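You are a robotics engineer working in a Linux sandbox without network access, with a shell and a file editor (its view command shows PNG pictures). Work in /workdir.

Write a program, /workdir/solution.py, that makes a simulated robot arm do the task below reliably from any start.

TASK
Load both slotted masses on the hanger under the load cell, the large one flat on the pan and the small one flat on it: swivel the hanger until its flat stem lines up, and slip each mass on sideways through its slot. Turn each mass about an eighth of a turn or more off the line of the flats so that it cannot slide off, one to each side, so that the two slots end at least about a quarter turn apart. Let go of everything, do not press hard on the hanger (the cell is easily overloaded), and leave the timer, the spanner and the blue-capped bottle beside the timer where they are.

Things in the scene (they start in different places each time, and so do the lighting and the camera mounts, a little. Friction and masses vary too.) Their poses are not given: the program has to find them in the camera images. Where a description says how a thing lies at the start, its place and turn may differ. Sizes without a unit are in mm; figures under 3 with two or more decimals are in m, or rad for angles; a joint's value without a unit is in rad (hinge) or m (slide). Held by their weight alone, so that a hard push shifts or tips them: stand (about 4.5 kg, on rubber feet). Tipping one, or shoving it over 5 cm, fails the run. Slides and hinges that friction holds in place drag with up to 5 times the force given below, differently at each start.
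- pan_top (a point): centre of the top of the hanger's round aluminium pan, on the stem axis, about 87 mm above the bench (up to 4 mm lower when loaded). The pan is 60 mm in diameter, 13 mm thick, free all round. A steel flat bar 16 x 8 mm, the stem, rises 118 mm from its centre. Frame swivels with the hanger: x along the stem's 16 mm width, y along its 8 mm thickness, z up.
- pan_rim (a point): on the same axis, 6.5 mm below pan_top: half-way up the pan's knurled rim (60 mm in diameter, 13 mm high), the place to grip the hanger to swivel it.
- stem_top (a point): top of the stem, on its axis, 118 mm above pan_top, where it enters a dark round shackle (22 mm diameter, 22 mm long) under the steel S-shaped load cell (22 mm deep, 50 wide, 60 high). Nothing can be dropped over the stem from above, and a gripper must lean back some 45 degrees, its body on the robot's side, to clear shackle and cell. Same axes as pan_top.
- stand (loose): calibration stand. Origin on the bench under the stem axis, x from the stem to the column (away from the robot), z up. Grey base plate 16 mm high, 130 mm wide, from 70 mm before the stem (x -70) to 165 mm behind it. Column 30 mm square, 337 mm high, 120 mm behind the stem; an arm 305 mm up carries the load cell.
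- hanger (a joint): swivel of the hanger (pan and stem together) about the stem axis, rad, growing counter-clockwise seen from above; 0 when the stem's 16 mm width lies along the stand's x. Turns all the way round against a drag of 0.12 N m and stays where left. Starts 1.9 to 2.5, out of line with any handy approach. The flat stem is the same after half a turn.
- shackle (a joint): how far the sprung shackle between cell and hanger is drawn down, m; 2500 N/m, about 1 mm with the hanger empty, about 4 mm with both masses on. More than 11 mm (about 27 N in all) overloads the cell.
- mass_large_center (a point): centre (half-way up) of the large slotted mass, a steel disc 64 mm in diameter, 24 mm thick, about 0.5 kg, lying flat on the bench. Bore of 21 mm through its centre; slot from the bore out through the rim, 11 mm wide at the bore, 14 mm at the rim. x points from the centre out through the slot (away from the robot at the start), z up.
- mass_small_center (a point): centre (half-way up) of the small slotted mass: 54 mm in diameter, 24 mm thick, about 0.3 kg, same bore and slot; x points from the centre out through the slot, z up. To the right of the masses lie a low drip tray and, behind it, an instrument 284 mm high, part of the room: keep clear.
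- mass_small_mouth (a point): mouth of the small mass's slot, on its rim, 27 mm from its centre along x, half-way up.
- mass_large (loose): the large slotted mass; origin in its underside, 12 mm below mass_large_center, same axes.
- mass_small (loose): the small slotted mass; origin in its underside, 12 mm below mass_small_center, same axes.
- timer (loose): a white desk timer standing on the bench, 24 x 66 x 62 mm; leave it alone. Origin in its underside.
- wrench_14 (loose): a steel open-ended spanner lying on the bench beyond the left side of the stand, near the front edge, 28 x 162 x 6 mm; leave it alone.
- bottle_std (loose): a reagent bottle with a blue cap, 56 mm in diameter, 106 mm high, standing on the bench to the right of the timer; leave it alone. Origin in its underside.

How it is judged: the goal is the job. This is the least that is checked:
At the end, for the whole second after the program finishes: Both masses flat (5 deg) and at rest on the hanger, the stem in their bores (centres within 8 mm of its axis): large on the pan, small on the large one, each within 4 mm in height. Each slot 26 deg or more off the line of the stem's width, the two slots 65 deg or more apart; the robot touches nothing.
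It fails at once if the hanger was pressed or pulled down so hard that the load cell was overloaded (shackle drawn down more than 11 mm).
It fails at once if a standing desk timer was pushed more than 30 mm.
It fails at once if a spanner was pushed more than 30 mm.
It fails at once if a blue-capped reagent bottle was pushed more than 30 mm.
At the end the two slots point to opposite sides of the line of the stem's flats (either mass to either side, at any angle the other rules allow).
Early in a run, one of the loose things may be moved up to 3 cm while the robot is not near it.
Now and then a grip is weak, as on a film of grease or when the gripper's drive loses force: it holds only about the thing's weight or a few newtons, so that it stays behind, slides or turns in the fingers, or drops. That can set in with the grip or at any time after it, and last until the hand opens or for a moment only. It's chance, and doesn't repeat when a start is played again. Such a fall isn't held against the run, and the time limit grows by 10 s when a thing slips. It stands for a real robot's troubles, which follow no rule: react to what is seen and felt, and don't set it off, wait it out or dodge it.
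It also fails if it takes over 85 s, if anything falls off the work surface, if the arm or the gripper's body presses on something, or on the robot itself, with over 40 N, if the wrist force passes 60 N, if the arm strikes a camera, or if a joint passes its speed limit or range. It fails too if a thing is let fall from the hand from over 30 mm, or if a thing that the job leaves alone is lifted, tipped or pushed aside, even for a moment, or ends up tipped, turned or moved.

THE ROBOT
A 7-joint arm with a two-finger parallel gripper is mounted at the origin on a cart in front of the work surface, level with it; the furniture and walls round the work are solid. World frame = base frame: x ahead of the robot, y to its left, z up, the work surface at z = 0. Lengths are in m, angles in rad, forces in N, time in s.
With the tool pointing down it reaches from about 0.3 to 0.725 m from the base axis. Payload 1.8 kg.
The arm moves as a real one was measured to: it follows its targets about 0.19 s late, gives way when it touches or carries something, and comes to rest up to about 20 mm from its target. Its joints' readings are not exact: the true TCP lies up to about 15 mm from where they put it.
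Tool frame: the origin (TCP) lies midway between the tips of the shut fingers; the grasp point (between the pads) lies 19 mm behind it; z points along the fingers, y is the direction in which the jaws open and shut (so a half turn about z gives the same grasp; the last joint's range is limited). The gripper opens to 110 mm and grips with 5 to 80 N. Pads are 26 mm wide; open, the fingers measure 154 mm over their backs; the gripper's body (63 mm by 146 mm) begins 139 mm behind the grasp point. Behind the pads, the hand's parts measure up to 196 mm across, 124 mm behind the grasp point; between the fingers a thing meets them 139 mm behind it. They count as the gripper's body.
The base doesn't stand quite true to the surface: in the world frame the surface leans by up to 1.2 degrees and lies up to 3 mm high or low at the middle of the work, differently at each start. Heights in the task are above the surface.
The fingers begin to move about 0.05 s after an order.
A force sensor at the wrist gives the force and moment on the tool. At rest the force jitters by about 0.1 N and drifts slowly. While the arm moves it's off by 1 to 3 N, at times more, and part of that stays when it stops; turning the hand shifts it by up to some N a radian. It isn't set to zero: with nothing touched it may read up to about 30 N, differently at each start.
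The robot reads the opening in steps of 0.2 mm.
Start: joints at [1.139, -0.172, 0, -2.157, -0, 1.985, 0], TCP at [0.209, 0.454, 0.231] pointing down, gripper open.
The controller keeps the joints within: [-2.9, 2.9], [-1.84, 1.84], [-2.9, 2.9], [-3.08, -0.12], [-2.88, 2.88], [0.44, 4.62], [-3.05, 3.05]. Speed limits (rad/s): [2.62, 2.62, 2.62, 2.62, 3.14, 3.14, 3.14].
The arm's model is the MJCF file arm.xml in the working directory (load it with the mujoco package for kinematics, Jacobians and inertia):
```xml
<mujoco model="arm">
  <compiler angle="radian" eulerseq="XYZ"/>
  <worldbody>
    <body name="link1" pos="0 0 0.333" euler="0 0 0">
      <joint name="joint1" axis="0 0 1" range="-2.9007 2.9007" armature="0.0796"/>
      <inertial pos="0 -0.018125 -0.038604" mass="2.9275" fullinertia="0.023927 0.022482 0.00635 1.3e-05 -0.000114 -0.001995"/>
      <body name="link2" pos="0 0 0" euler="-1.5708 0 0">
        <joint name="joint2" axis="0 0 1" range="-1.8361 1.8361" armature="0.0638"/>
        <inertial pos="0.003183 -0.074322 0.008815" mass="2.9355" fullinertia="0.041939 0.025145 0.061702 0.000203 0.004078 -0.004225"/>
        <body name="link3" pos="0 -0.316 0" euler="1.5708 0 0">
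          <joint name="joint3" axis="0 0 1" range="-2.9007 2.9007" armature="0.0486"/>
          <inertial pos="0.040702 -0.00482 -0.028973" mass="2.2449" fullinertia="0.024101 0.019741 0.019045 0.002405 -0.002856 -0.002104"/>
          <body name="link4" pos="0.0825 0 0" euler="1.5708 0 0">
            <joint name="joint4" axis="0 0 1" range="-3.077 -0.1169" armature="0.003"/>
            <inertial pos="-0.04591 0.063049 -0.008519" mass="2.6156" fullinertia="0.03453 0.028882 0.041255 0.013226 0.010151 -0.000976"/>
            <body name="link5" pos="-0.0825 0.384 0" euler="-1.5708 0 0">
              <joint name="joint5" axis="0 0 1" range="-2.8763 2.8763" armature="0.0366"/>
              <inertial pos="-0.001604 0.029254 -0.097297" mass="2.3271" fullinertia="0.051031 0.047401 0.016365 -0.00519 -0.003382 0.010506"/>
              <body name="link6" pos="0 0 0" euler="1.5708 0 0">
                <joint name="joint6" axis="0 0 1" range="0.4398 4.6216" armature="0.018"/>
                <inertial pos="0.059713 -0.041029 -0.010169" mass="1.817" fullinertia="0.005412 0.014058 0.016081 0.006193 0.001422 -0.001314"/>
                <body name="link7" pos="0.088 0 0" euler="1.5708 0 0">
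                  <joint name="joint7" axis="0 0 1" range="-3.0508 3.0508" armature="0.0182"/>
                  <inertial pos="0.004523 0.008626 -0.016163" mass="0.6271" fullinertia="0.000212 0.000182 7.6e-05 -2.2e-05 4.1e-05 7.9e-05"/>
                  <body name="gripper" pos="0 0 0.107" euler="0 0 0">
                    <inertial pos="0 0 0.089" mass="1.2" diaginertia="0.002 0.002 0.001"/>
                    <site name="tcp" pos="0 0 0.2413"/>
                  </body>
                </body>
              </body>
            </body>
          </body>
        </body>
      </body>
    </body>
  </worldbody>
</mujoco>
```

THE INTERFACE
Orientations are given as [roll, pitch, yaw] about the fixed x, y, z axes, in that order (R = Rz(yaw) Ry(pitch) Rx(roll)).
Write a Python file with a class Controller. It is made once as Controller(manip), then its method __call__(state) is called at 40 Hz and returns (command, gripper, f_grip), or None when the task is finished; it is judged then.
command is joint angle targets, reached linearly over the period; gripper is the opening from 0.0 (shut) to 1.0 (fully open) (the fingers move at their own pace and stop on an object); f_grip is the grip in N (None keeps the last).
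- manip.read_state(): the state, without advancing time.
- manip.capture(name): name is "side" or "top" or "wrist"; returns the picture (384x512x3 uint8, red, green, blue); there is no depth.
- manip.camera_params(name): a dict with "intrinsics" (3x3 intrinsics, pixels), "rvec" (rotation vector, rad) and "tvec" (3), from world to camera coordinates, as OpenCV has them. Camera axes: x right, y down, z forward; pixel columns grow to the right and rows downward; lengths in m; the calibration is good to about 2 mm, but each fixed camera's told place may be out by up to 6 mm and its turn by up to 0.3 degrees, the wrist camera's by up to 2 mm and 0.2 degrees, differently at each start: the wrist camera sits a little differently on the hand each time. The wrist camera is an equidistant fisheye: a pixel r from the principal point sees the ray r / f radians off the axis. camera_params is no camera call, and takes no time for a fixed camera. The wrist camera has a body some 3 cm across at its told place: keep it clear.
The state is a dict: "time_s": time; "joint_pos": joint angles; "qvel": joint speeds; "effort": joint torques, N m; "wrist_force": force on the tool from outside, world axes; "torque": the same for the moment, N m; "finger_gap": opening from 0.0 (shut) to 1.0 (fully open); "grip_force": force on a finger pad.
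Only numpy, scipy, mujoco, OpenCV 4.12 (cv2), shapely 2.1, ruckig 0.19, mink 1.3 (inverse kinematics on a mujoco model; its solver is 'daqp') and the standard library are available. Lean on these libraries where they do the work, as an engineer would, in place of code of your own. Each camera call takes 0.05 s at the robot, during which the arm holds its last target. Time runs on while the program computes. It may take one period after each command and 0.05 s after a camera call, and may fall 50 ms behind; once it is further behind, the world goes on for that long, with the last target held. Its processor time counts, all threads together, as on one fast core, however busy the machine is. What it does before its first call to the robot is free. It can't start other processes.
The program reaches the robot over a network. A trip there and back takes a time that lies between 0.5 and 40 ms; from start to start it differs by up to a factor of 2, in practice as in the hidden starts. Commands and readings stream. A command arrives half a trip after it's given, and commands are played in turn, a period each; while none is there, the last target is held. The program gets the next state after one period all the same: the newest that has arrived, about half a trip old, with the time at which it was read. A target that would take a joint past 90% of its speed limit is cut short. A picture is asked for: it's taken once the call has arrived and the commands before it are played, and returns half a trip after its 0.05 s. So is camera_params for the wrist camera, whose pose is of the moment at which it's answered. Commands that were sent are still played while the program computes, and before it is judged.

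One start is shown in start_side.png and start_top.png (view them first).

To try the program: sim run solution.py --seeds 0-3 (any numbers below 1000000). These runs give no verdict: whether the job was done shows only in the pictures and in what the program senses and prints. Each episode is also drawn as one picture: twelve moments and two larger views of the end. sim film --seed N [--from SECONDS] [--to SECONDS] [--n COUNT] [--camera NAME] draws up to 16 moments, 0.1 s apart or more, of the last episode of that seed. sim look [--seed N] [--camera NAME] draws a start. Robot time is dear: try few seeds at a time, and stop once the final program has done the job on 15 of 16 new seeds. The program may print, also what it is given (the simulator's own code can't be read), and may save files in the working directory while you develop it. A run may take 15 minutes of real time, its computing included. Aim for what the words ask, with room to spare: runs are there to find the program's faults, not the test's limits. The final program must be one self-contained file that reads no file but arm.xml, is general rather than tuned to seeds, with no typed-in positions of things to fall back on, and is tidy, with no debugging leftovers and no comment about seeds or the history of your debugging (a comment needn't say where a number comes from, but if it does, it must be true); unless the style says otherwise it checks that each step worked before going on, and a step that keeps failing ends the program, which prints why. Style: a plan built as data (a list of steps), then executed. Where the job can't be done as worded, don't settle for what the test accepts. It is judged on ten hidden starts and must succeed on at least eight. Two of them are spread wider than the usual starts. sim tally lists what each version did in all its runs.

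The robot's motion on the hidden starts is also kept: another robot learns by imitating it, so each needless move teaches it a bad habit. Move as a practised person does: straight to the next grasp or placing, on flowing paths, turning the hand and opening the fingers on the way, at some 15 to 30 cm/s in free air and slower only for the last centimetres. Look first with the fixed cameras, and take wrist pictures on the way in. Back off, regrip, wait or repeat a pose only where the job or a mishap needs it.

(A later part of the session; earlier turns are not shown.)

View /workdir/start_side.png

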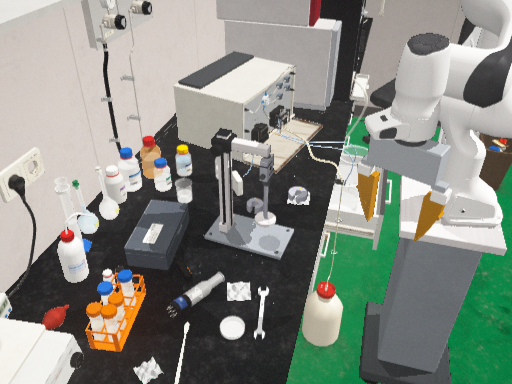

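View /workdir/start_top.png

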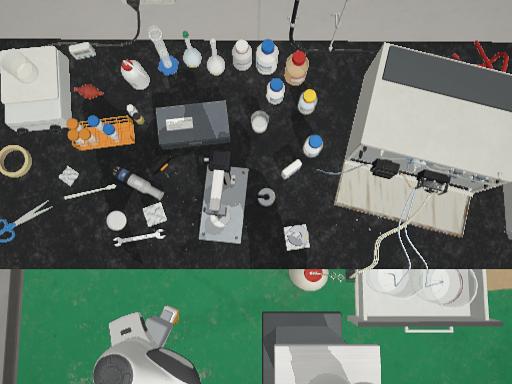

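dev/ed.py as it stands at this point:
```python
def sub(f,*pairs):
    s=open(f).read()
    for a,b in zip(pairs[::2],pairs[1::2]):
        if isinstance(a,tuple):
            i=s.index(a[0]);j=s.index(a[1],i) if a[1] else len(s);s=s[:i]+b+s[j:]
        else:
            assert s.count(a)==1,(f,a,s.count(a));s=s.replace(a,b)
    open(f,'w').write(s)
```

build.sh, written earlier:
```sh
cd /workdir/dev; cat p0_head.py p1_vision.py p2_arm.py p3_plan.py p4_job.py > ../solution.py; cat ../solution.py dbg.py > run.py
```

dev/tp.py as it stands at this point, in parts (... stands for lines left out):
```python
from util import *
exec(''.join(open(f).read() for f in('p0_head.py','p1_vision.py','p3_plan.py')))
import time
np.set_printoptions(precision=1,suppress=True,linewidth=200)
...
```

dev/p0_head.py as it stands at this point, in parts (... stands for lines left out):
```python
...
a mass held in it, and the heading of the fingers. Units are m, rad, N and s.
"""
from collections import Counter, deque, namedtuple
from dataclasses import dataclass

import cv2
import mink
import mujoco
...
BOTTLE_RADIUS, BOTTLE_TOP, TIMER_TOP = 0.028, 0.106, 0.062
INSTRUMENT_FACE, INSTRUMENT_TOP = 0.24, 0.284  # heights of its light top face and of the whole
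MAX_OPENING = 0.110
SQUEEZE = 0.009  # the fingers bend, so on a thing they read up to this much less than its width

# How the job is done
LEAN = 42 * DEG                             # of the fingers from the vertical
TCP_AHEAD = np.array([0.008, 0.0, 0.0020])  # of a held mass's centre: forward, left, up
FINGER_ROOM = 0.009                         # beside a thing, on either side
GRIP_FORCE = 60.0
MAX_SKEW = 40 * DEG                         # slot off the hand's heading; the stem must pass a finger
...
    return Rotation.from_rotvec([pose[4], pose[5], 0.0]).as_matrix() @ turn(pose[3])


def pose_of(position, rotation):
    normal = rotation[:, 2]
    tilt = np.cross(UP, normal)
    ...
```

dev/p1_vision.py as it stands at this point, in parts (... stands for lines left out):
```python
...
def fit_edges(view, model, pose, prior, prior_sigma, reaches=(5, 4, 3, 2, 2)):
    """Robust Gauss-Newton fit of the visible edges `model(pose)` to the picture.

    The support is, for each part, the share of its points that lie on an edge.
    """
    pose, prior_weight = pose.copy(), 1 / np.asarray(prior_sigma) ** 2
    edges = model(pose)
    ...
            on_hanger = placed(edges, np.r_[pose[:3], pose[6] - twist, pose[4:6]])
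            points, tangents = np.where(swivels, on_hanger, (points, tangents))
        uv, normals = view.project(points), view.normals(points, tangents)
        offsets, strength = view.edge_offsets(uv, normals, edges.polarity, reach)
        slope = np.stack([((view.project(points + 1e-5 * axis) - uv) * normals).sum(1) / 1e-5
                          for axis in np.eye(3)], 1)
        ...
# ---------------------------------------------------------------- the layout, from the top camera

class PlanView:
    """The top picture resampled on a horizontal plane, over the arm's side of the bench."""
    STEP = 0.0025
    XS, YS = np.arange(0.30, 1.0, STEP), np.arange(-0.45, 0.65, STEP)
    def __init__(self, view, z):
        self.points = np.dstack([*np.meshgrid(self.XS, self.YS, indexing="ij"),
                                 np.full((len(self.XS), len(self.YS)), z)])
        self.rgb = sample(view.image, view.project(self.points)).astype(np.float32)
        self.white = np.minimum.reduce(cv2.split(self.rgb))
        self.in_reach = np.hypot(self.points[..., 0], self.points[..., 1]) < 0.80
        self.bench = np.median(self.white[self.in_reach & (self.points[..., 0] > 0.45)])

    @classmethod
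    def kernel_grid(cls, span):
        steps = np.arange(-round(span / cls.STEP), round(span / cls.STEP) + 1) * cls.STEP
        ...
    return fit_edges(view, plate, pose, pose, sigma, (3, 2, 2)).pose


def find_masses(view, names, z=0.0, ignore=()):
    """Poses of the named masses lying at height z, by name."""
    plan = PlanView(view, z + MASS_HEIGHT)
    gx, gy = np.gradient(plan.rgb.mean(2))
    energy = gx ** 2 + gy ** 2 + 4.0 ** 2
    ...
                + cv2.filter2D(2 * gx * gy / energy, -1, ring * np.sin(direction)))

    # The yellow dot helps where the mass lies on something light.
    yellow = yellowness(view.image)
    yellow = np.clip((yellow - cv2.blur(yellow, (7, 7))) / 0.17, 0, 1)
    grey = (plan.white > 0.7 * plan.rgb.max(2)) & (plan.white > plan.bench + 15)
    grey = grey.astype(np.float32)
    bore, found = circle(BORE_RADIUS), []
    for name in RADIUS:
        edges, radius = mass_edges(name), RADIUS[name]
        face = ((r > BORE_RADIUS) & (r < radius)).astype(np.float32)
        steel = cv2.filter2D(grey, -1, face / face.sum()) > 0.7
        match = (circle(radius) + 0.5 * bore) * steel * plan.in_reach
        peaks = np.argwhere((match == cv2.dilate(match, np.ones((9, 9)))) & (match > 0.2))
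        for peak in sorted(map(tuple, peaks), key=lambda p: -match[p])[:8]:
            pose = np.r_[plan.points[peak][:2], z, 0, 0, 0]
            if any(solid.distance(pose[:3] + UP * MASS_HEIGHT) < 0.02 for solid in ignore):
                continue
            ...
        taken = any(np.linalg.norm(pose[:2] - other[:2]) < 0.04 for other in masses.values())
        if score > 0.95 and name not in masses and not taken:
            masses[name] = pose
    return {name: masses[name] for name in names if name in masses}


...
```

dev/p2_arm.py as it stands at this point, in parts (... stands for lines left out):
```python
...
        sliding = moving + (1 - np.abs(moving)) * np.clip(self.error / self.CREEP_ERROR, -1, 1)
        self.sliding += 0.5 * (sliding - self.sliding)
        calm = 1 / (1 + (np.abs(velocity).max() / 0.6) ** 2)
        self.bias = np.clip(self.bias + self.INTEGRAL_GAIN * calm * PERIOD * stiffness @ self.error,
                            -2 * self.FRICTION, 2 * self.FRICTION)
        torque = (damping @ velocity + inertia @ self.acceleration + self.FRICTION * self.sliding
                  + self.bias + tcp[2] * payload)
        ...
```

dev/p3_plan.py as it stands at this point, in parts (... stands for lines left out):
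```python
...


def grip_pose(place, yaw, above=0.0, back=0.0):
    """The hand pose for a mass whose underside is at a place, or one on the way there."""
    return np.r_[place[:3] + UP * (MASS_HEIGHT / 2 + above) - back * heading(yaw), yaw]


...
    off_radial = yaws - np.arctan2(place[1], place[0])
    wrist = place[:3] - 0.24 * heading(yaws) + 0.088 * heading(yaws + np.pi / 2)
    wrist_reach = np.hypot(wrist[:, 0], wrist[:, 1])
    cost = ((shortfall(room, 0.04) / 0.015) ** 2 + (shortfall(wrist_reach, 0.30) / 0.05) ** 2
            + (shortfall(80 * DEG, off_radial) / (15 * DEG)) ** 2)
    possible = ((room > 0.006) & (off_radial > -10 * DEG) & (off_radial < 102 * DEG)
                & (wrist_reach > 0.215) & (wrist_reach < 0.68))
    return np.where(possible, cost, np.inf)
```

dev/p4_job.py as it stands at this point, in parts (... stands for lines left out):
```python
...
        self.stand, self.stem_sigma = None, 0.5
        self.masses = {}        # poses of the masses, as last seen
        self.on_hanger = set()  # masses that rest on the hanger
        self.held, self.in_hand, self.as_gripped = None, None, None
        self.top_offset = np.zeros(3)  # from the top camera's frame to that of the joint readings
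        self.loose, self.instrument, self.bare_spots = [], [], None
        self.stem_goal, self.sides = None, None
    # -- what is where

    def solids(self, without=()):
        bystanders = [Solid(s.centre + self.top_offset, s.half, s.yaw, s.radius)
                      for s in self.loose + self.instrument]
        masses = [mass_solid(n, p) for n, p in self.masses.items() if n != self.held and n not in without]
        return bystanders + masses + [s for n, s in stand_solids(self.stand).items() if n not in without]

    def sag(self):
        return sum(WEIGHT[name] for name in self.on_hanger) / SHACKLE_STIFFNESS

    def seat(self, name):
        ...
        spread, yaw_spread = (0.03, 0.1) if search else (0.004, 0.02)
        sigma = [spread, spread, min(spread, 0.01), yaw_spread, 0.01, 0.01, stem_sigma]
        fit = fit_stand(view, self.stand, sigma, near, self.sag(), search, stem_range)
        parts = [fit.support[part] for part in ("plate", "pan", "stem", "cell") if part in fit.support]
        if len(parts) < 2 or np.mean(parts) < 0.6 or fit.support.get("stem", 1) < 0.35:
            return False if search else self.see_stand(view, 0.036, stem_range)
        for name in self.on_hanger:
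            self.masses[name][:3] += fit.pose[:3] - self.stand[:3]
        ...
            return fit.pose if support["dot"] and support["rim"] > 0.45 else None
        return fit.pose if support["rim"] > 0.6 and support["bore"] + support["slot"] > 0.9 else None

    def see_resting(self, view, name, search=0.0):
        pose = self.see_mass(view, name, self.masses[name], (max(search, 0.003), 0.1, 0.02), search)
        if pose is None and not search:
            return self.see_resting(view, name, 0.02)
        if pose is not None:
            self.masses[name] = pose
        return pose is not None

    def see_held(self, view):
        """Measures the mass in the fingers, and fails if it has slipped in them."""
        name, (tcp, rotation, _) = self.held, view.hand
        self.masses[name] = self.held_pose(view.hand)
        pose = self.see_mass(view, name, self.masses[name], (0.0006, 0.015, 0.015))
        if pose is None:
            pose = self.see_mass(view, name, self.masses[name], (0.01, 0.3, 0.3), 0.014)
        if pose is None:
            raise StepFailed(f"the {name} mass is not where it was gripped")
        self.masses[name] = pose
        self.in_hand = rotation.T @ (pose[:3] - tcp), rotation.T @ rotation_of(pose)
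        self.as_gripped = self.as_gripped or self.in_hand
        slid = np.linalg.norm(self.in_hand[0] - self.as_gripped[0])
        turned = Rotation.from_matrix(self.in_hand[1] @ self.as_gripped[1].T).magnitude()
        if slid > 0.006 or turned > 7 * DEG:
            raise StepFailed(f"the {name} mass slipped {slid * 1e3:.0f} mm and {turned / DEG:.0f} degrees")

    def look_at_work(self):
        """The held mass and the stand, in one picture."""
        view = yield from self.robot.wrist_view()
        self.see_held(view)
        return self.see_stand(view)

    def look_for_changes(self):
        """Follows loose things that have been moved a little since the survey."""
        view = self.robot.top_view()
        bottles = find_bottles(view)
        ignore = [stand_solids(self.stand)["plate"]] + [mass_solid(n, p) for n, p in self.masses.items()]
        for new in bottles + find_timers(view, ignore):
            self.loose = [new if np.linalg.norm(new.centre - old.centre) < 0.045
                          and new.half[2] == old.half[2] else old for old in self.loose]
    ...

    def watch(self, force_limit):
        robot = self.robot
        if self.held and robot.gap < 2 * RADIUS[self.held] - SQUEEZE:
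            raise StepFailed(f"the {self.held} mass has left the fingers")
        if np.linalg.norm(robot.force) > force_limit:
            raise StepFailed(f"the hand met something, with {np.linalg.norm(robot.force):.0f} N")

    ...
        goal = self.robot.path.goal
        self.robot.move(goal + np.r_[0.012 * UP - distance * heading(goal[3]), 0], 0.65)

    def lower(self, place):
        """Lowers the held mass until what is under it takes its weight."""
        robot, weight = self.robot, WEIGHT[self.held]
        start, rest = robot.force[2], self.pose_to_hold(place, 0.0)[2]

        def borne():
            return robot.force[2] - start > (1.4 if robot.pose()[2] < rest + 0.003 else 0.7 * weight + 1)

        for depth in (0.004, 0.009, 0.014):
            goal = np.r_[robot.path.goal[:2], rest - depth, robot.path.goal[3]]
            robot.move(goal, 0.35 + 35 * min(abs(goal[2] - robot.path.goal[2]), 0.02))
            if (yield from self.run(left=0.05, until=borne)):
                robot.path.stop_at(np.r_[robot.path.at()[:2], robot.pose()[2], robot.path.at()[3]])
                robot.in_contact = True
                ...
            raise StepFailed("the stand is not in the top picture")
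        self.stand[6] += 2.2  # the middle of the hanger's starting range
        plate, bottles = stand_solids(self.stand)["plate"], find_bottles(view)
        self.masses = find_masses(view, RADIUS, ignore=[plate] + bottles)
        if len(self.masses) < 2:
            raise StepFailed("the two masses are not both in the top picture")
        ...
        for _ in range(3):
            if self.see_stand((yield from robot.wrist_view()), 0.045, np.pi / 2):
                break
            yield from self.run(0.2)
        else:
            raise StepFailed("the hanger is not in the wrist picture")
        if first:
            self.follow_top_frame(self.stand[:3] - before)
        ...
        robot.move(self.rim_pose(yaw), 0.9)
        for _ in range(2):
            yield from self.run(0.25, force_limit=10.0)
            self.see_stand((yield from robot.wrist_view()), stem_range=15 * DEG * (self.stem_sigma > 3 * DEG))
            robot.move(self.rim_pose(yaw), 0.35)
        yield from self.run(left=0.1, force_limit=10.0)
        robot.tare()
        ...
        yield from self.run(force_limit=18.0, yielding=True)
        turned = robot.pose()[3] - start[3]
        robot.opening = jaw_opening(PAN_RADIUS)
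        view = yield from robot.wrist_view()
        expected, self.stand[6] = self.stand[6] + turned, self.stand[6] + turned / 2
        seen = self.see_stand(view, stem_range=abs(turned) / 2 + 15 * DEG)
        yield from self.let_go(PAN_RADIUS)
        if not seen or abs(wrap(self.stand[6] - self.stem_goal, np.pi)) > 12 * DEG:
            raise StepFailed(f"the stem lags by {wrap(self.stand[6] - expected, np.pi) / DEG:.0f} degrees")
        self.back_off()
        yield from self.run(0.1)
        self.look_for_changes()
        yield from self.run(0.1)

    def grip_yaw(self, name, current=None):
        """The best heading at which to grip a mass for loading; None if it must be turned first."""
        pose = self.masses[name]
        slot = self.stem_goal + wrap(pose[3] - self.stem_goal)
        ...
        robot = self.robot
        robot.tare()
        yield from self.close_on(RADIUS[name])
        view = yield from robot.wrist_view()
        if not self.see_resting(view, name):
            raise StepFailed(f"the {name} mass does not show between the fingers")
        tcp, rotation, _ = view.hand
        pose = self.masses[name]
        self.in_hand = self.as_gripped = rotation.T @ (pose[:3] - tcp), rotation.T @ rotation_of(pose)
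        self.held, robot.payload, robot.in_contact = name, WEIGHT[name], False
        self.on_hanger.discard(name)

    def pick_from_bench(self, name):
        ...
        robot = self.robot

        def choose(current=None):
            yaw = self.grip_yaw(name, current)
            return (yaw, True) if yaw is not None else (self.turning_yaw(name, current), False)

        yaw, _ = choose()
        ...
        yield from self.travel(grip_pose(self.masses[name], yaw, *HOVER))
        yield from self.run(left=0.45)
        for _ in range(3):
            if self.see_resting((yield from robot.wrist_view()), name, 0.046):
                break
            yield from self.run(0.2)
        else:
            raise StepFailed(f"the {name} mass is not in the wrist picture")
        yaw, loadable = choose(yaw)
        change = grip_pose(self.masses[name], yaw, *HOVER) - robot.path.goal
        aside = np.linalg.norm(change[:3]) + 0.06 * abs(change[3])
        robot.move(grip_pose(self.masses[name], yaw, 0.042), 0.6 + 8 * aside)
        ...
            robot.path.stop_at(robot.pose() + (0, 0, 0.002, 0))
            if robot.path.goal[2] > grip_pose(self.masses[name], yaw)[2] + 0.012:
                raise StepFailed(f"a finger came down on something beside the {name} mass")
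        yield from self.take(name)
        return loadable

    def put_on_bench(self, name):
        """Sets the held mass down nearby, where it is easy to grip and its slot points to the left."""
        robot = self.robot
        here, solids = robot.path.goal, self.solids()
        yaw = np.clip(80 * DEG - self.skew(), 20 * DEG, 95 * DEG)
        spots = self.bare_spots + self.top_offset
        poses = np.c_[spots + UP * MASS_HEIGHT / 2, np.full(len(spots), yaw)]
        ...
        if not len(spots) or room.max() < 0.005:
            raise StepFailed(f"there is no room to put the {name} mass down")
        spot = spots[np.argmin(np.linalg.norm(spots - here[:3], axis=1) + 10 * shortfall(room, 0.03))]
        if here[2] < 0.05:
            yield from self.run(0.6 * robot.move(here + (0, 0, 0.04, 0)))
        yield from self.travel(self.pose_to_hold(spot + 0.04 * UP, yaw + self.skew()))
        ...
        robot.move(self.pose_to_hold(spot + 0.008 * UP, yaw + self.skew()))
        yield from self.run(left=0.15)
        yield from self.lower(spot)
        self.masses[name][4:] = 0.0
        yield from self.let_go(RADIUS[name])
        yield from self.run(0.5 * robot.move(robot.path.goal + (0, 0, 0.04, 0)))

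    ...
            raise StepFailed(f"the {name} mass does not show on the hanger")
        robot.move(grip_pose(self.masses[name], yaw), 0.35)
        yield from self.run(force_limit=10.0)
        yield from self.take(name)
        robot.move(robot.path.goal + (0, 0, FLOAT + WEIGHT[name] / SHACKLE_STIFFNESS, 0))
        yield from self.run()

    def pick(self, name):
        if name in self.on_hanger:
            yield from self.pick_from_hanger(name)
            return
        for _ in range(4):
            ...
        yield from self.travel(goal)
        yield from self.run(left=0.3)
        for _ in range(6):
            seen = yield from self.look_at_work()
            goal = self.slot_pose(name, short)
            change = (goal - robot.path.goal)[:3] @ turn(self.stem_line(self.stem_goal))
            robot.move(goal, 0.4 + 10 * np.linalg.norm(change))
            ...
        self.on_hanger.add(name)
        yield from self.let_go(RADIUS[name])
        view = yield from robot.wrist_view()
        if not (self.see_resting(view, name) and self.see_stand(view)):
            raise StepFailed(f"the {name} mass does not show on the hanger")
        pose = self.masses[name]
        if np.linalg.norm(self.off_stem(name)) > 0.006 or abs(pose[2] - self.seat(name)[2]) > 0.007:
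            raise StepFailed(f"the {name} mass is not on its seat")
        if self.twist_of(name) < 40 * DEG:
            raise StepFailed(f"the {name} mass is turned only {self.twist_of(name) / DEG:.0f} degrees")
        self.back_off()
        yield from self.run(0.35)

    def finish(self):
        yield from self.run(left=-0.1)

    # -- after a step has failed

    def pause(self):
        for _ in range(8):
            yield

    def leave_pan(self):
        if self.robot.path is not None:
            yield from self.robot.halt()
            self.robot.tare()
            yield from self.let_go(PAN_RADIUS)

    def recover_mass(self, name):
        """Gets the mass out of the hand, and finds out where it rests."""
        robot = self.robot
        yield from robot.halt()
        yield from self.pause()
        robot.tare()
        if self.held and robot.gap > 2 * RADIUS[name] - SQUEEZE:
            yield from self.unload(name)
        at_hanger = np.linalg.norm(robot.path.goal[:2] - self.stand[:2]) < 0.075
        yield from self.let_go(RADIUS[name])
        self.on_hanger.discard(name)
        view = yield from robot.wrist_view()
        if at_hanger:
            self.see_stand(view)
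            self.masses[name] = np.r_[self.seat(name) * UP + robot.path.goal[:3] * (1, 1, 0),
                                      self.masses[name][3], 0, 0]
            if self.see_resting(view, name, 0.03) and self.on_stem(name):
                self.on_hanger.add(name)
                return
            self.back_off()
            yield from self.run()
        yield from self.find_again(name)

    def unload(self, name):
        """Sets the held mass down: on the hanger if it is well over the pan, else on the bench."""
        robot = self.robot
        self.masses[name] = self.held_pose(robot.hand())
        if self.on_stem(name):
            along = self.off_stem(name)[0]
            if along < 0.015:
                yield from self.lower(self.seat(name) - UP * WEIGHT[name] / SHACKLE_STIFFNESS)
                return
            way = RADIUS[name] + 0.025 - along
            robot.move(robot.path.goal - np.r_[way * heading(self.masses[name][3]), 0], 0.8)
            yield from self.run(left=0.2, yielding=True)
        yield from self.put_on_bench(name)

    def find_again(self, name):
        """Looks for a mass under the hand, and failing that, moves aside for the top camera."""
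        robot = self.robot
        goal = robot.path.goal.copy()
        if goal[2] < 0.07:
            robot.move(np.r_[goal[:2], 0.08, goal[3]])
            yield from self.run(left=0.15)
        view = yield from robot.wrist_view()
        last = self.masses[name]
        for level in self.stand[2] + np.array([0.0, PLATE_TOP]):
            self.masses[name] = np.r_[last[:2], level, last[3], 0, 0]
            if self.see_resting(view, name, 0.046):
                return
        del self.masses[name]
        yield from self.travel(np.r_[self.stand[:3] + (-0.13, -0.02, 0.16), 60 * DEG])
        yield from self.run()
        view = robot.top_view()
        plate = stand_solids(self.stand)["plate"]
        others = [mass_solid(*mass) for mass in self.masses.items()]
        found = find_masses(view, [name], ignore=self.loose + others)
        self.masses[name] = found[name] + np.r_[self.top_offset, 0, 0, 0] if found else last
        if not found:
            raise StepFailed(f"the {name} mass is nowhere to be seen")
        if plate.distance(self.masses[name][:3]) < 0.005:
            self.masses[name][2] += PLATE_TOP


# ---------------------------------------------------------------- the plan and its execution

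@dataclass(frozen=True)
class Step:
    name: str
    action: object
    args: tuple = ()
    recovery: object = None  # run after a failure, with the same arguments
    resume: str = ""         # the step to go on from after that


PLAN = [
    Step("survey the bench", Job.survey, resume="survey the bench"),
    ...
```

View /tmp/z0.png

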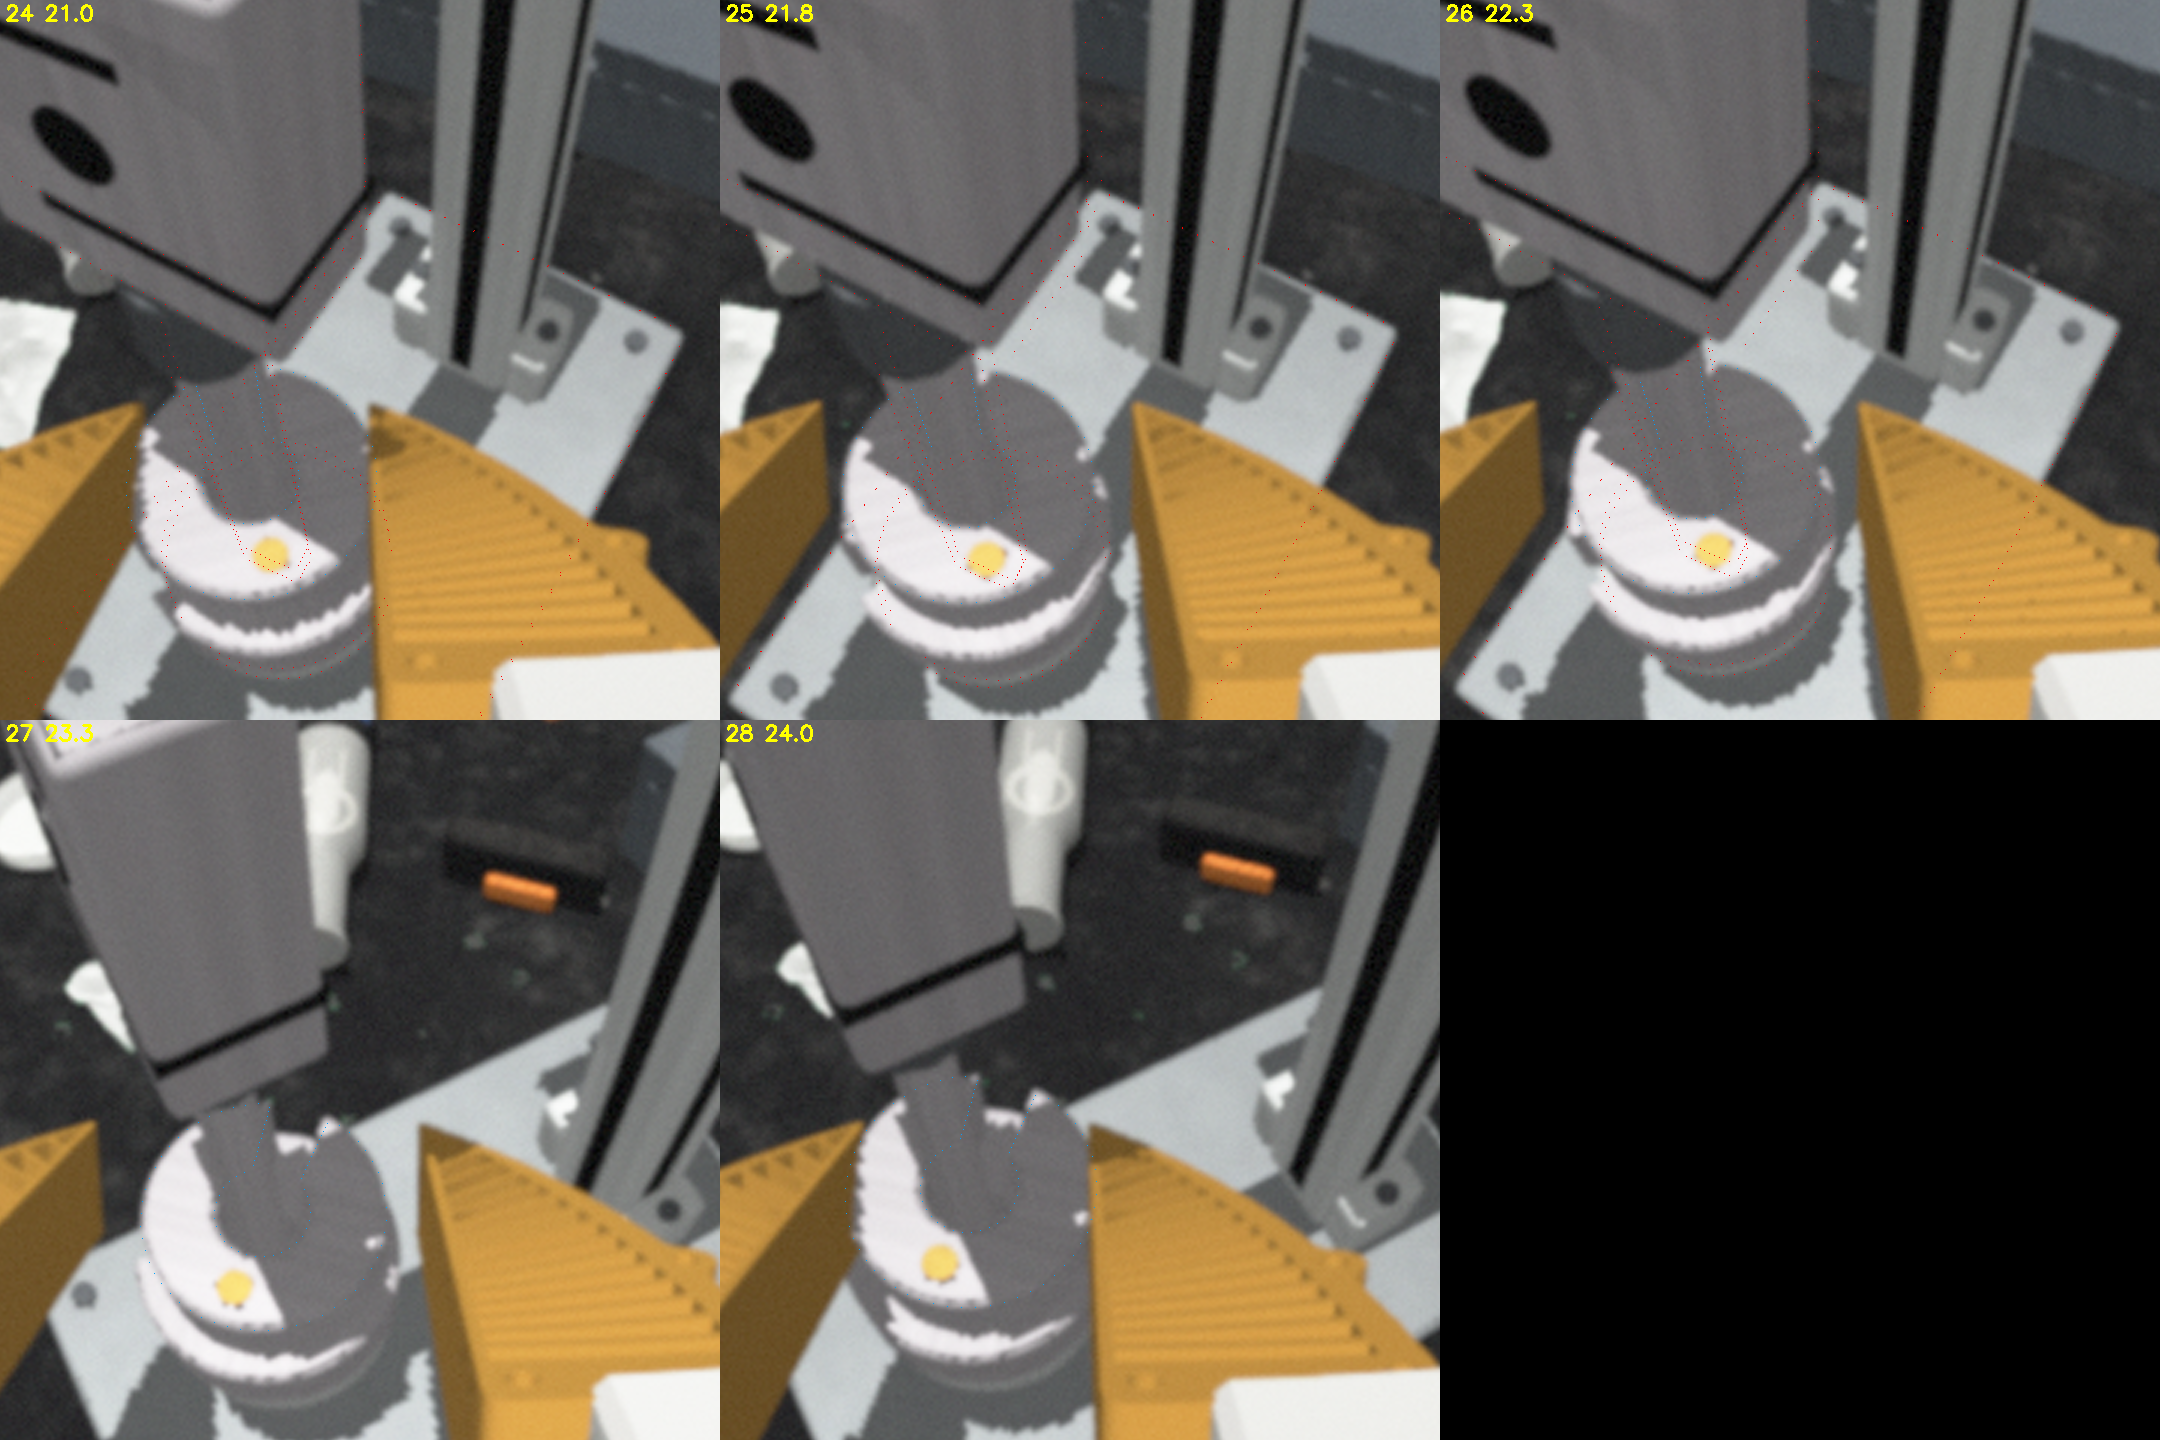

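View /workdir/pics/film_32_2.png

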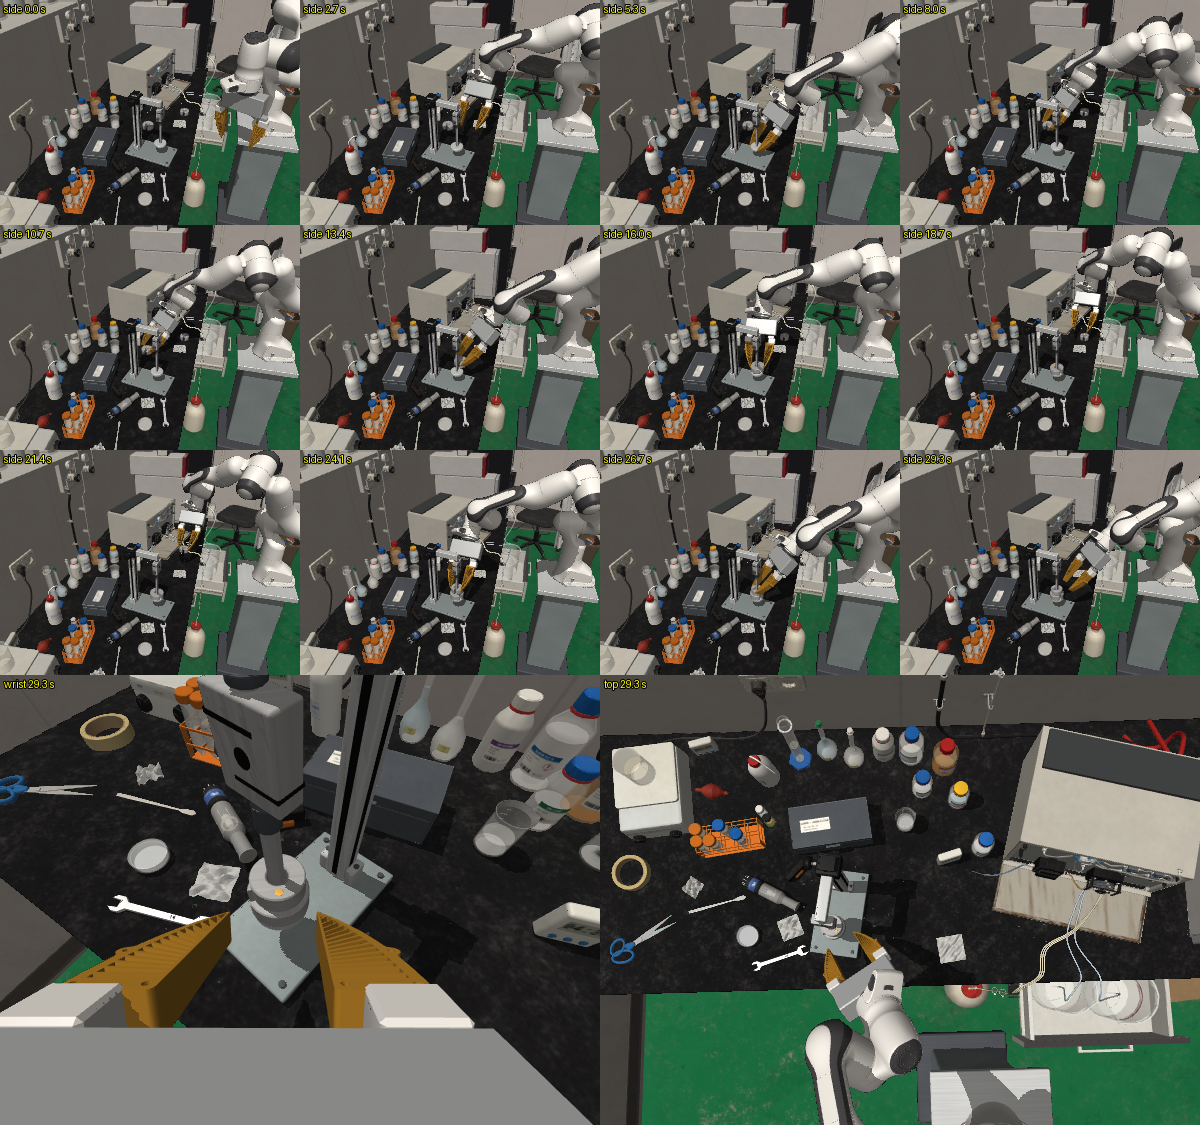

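```bash
cd /workdir/dev; python - <<'E'
from ed import sub
sub('p0_head.py',"SQUEEZE = 0.009 ","SQUEEZE = 0.010 ","FINGER_ROOM =","KEEP_OFF = 0.009                            # from things that must not be touched\nFINGER_ROOM =")
sub('p1_vision.py',("        offsets, strength = view.edge_offsets(uv","        moment = "),'''        zoom = np.clip(0.2 / np.linalg.norm(points - view.eye, axis=1, keepdims=True), 1, 3)
        offsets, strength = view.edge_offsets(uv, normals * zoom, edges.polarity, reach)
        slope = np.stack([((view.project(points + 1e-5 * axis) - uv) * normals).sum(1) / 1e-5
                          for axis in np.eye(3)], 1) / zoom
''',"""    The support is, for each""","""    Edges very near the eye are searched in larger steps. The support is, for each""",
", the share of its points that lie on an edge.",", the share\n    of its points that lie on an edge.",
('''    """The top picture resampled''',"        self.rgb = "),'''    """The top picture resampled on a level plane: the arm's side of the bench, or around a point."""
    STEP = 0.0025

    def __init__(self, view, z, around=None):
        low, high = ((0.30, -0.45), (1.0, 0.65)) if around is None else (around[:2] - 0.1, around[:2] + 0.1)
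        x, y = np.meshgrid(*(np.arange(a, b, self.STEP) for a, b in zip(low, high)), indexing="ij")
        self.points = np.dstack([x, y, np.full_like(x, z)])
''',("        self.in_reach = ","    @classmethod"),'''        self.in_reach = np.hypot(x, y) < 0.80
        self.bench = np.median(self.white[x > 0.45]) if around is None else np.percentile(self.white, 25)

''',"def find_masses(view, names, z=0.0, ignore=()):","def find_masses(view, names, ignore, around=None):",
"Poses of the named masses lying at height z, by name.","Poses of the named masses on the bench, by name, apart from the solids to ignore.",
"PlanView(view, z + MASS_HEIGHT)","PlanView(view, MASS_HEIGHT, around)","plan.points[peak][:2], z, 0, 0, 0]","plan.points[peak][:2], 0, 0, 0, 0]",
"""    yellow = yellowness(view.image)
    yellow = np.clip((yellow - cv2.blur(yellow, (7, 7))) / 0.17, 0, 1)
""","""    yellow = yellowness(view.image)
    yellow = np.clip((yellow - cv2.blur(yellow, (7, 7))) / 0.17, 0, 1)
""","np.median(self.white[x > 0.45])","np.median(self.white[self.in_reach & (x > 0.45)])",
"    for name in RADIUS:\n        edges, radius","    for name in names:\n        edges, radius","return {name: masses[name] for name in names if name in masses}","return masses")
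sub('p2_arm.py',"""        self.bias = np.clip(self.bias + self.INTEGRAL_GAIN * calm * PERIOD * stiffness @ self.error,
                            -2 * self.FRICTION, 2 * self.FRICTION)""","""        self.bias += self.INTEGRAL_GAIN * calm * PERIOD * stiffness @ np.clip(self.error, -0.015, 0.015)
        self.bias = np.clip(self.bias, -2 * self.FRICTION, 2 * self.FRICTION)""")
sub('p3_plan.py',"(room > 0.006)","(room > 0)","shortfall(room, 0.04) / 0.015","shortfall(room, 0.03) / 0.015",
"    return np.r_[place[:3] + UP * (MASS_HEIGHT / 2 + above) - back * heading(yaw), yaw]","    centre = place[:3] + rotation_of(place)[:, 2] * MASS_HEIGHT / 2\n    return np.r_[centre + above * UP - back * heading(yaw), yaw]",
"a mass whose underside is at a place, or","gripping a mass in a given pose, or")
sub('p4_job.py',"s.yaw, s.radius)","s.yaw, s.radius + KEEP_OFF)",
"        self.held, self.in_hand, self.as_gripped = None, None, None\n","""        self.seen_from_top = {}  # where the top camera saw masses that still lie there
        self.held, self.in_hand, self.as_gripped, self.gripped_gap = None, None, None, None
""",
("""        parts = [fit.support""","        for name in self.on_hanger"),'''        parts = [fit.support[part] for part in ("plate", "pan", "cell") if part in fit.support]
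        if len(parts) < 2 or np.mean(parts) < 0.6 or (stem_range and fit.support.get("stem", 0) < 0.4):
            return False
''',
"""    def see_resting(self, view, name, search=0.0):
        pose = self.see_mass(view, name, self.masses[name], (max(search, 0.003), 0.1, 0.02), search)""",
"""    def see_resting(self, view, name, search=0.0):
        prior = self.masses[name]
        sigmas = max(search, 0.003), 0.1, 0.02 if is_level(prior) else 0.15
        pose = self.see_mass(view, name, prior, sigmas, search)""",
("    def see_held(","    def look_for_changes"),'''    def see_held(self, view):
        """Measures the mass in the fingers; returns whether it shows."""
        name, (tcp, rotation, _) = self.held, view.hand
        self.masses[name] = self.held_pose(view.hand)
        pose = self.see_mass(view, name, self.masses[name], (0.0006, 0.015, 0.015))
        if pose is None:
            pose = self.see_mass(view, name, self.masses[name], (0.006, 0.3, 0.15), 0.014)
        if pose is not None:
            self.masses[name] = pose
            self.in_hand = rotation.T @ (pose[:3] - tcp), rotation.T @ rotation_of(pose)
        return pose is not None

    def look_at_work(self, search=0.0):
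        """The held mass and the stand in one picture; returns whether the stand shows."""
        view = yield from self.robot.wrist_view()
        if not self.see_held(view):
            raise StepFailed(f"the {self.held} mass is not where it was gripped")
        slid = np.linalg.norm(self.in_hand[0] - self.as_gripped[0])
        turned = Rotation.from_matrix(self.in_hand[1] @ self.as_gripped[1].T).magnitude()
        if slid > 0.006 or turned > 7 * DEG:
            raise StepFailed(f"the {self.held} mass slipped {slid * 1e3:.0f} mm and {turned / DEG:.0f} degrees")
        return self.see_stand(view) or (search > 0 and self.see_stand(view, search))

''',"""        ignore = [stand_solids(self.stand)["plate"]] + [mass_solid(n, p) for n, p in self.masses.items()]
""","""        plate = stand_solids(self.stand)["plate"]
        for name, old in list(self.masses.items()):
            new = find_masses(view, [name], [plate] + bottles, around=old).get(name)
            if (new is not None and np.linalg.norm((new - old)[:2] + self.top_offset[:2]) < 0.04
                    and abs(wrap(new[3] - old[3])) < 30 * DEG):
                self.seen_from_top[name] = new[:3]
                self.masses[name] = new + np.r_[self.top_offset, 0, 0, 0]
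        ignore = [plate] + [mass_solid(*mass) for mass in self.masses.items()]
""",
("        if self.held and robot.gap <","        if np.linalg.norm(robot.force)"),'''        if self.held and abs(robot.gap - self.gripped_gap) > 0.003:
            raise StepFailed(f"the {self.held} mass is slipping from the fingers")
''',
("    def lower(","        for depth in"),'''    def lower(self, place):
        """Lowers the held mass until what is under it takes its weight."""
        robot, weight = self.robot, WEIGHT[self.held]
        start, rest = robot.force[2], self.pose_to_hold(place, 0.0)[2]

        def borne():
            return robot.force[2] - start > (1.4 if robot.pose()[2] < rest + 0.003 else 0.7 * weight + 1.5)

''',"""            robot.move(goal, 0.35 + 35 * min(abs(goal[2] - robot.path.goal[2]), 0.02))
""","""            robot.move(goal, 0.35 + 3.7 * np.sqrt(abs(goal[2] - robot.path.goal[2])))
""","        self.masses = find_masses(view, RADIUS, ignore=[plate] + bottles)","        self.masses = find_masses(view, RADIUS, [plate] + bottles)",
"""        self.back_off()
        yield from self.run(0.1)
        self.look_for_changes()
        yield from self.run(0.1)
""","""        self.look_for_changes()
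        yield
        self.back_off()
        yield from self.run(0.3)
""",
"""            self.see_stand((yield from robot.wrist_view()), stem_range=15 * DEG * (self.stem_sigma > 3 * DEG))
""","""            view = yield from robot.wrist_view()
            if not (self.see_stand(view, stem_range=15 * DEG) or self.see_stand(view, 0.036, 15 * DEG)):
                raise StepFailed("the hanger was lost from sight")
""",
"        self.held, robot.payload, robot.in_contact = name, WEIGHT[name], False\n","        self.held, self.gripped_gap = name, robot.gap\n        robot.payload, robot.in_contact = WEIGHT[name], False\n",
"""        yaw, loadable = choose(yaw)
""","""        if name in self.seen_from_top:
            self.top_offset = self.masses[name][:3] - self.seen_from_top.pop(name)
        yaw, loadable = choose(yaw)
""",
"""            yaw = self.grip_yaw(name, current)
""","""            yaw = self.grip_yaw(name, current) if is_level(self.masses[name]) else None
""",
"""        yield from self.take(name)
        return loadable
""","""        yield from self.take(name)
        away = (self.masses[name] - self.stand[:6])[:3] * (1, 1, 0)
        overlap = PAN_RADIUS + RADIUS[name] + 0.015 - np.linalg.norm(away)
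        if overlap > 0:  # it has fallen under the pan
            robot.move(robot.path.goal + np.r_[0.012 * UP + overlap * away / np.linalg.norm(away), 0])
            yield from self.run(left=0.2)
        return loadable
""",
("        if here[2] < 0.05:","        self.masses[name][4:]"),'''        if here[2] < spot[2] + 0.05:
            yield from self.run(0.5 * robot.move(here + (0, 0, 0.04, 0)))
        yield from self.travel(self.pose_to_hold(spot + 0.035 * UP, yaw + self.skew()))
        yield from self.run(left=0.3)
        yield from self.lower(spot)
''',"        self.masses[name][4:] = 0.0\n","        self.masses[name][2], self.masses[name][4:] = spot[2], 0.0\n",
"            seen = yield from self.look_at_work()\n","            seen = yield from self.look_at_work(search=0.036)\n",
"""        if not (self.see_resting(view, name) and self.see_stand(view)):
""","""        self.see_stand(view)
        if not self.see_resting(view, name):
""",
("    def recover_mass(","# ------"),'''    def recover_mass(self, name):
        """Gets the mass out of the hand, and finds out where it rests."""
        robot = self.robot
        if self.held:
            self.masses[name] = self.held_pose(robot.hand())
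        for _ in chain(robot.halt(), range(6)):
            robot.payload *= robot.gap > RADIUS[name]
            yield
        robot.tare()
        if self.held and robot.gap > 0.015:
            self.gripped_gap = robot.gap
            self.see_held((yield from robot.wrist_view()))
            yield from self.unload(name)
        yield from self.let_go(RADIUS[name])
        self.on_hanger.discard(name)
        here = robot.path.goal
        if np.linalg.norm(here[:2] - self.stand[:2]) < 0.05 and here[2] > self.stand[2] + 0.07:
            view = yield from robot.wrist_view()
            self.see_stand(view)
            self.masses[name] = np.r_[here[:2], self.seat(name)[2], self.masses[name][3], 0, 0]
            if self.see_resting(view, name, 0.024) and self.on_stem(name):
                self.on_hanger.add(name)
                return
        yield from self.find_again(name)

    def unload(self, name):
        """Sets the held mass down: on the hanger if it is well over the pan, else on the bench."""
        robot = self.robot
        if self.on_stem(name):
            along = self.off_stem(name)[0]
            if along < 0.018:
                yield from self.lower(self.seat(name) - UP * WEIGHT[name] / SHACKLE_STIFFNESS)
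                return
            way = (RADIUS[name] + 0.035 - along) * heading(self.stem_line(self.stem_goal))
            robot.move(robot.path.goal - np.r_[way, 0], 0.8)
            yield from self.run(left=0.2, yielding=True)
        if robot.pose()[2] > self.top_offset[2] + MASS_HEIGHT or self.masses[name][2] > self.top_offset[2] + 0.005:
            yield from self.put_on_bench(name)

    def landings(self, place, yaw):
        """How a fallen mass may lie near a place: on the bench, on the plate, or leaning on its edge."""
        bench = np.r_[place[:2], self.top_offset[2], yaw, 0, 0]
        if stand_solids(self.stand)["plate"].distance(bench[:3] + 0.008 * UP) > 0.07:
            return [bench]
        x, y, _ = (place[:3] - self.stand[:3]) @ turn(self.stand[3])
        at_front = PLATE_FRONT - x > abs(y) - PLATE_HALF_WIDTH
        downhill = heading(self.stand[3] + (np.pi if at_front else np.sign(y) * np.pi / 2))
        leaning = np.r_[place[:2], self.stand[2] + 0.011, yaw, 20 * DEG * np.cross(UP, downhill)[:2]]
        return [bench, np.r_[place[:2], self.stand[2] + PLATE_TOP, yaw, 0, 0], leaning]

    def find_again(self, name):
        """Looks for a mass under the hand, and failing that, moves aside for the top camera."""
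        robot, last = self.robot, self.masses.pop(name)
        here = robot.path.goal
        hover = here - np.r_[HOVER[1] * heading(here[3]), 0]
        hover[2] = max(here[2], self.stand[2] + MASS_HEIGHT + HOVER[0])
        robot.move(hover)
        try:
            yield from self.run(left=0.1)
            view = yield from robot.wrist_view()
            found = self.see_fallen(view, name, (last[:3] + here[:3]) / 2, last[3])
            if found is None:
                yield from self.travel(np.r_[self.stand[:3] + (-0.12, -0.02, 0.17), 70 * DEG])
                yield from self.run()
                others = [mass_solid(*mass) for mass in self.masses.items()]
                found = find_masses(robot.top_view(), [name], self.loose + others).get(name)
                if found is None:
                    raise StepFailed(f"the {name} mass is nowhere to be seen")
                found[:3] += self.top_offset
            last = found
        finally:
            self.masses[name] = last


''',"    def see_held(",'''    def see_fallen(self, view, name, place, yaw):
        """The pose of a mass that lies somehow near a place, or None."""
        edges, found = mass_edges(name), []
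        for prior in self.landings(place, yaw):
            pose = self.see_mass(view, name, prior, (0.046, 0.1, 0.02 if is_level(prior) else 0.15), 0.046)
            if pose is not None:
                found.append(pose)
        return best_pose(view, lambda _: edges, found)[0] if found else None

    def see_held(''',
("            if self.see_resting((yield from robot.wrist_view()), name, 0.046):","            yield from self.run(0.2)\n        else:\n            raise StepFailed(f\"the {name} mass is not in"),'''            view, old = (yield from robot.wrist_view()), self.masses[name]
            if self.see_resting(view, name, 0.046):
                break
            if (pose := self.see_fallen(view, name, old, old[3])) is not None:
                self.masses[name] = pose
                break
''',("    def pause(self):","    def leave_pan"),"")
sub('p0_head.py',"from dataclasses import dataclass\n","from dataclasses import dataclass\nfrom itertools import chain\n","def pose_of(","def is_level(pose):\n    return np.hypot(pose[4], pose[5]) < 6 * DEG\n\n\ndef pose_of(")
E
sh build.sh; cd ..; sim run dev/run.py --seeds 3-6
```

```text
seed 3: ran (24.15 s, 0.26 s of it while the program computed)
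  peaks (forces smoothed over 0.04 s; joint_speed as a share of its limit): {'wrist_N': 7.95, 'joint_speed': 0.61}
  printed:
    Both masses are loaded; slots off the flats, in degrees: large +50, small -49.
    data/r1799216408.66.pkl 0.0 0.2 4.1 5.5 8.6 10.3 11.9 13.3 14.3 16.8 18.1 19.7 21.0 22.1
seed 4: ran (25.44 s, 0.22 s of it while the program computed)
  peaks (forces smoothed over 0.04 s; joint_speed as a share of its limit): {'wrist_N': 7.58, 'joint_speed': 0.69}
  printed:
    Both masses are loaded; slots off the flats, in degrees: large +49, small -47.
    data/r1799216420.04.pkl 0.0 0.2 4.5 6.2 9.5 11.5 13.1 14.4 15.6 18.1 19.5 21.0 22.4 23.4
seed 5: ran (29.32 s, 0.24 s of it while the program computed)
  peaks (forces smoothed over 0.04 s; joint_speed as a share of its limit): {'wrist_N': 7.26, 'joint_speed': 0.61}
  printed:
    9.6 s, line up the large mass: the large mass is slipping from the fingers
    Both masses are loaded; slots off the flats, in degrees: large -54, small +48.
    data/r1799216438.71.pkl 0.0 0.3 4.2 5.6 9.3 9.6 10.8 12.5 15.0 16.5 17.9 19.0 21.6 23.0 24.6 26.3 27.3
seed 6: ran (24.01 s, 0.22 s of it while the program computed)
  peaks (forces smoothed over 0.04 s; joint_speed as a share of its limit): {'wrist_N': 7.09, 'joint_speed': 0.77}
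  printed:
    Both masses are loaded; slots off the flats, in degrees: large +52, small -45.
    data/r1799216415.56.pkl 0.0 0.3 4.3 6.5 8.9 10.0 11.5 12.9 13.9 16.5 18.0 19.5 20.9 21.9
seed 3 drawn, picture: /workdir/pics/film_36_3.png
seed 4 drawn, picture: /workdir/pics/film_36_4.png
seed 5 drawn, picture: /workdir/pics/film_36_5.png
seed 6 drawn, picture: /workdir/pics/film_36_6.png
4 run
```

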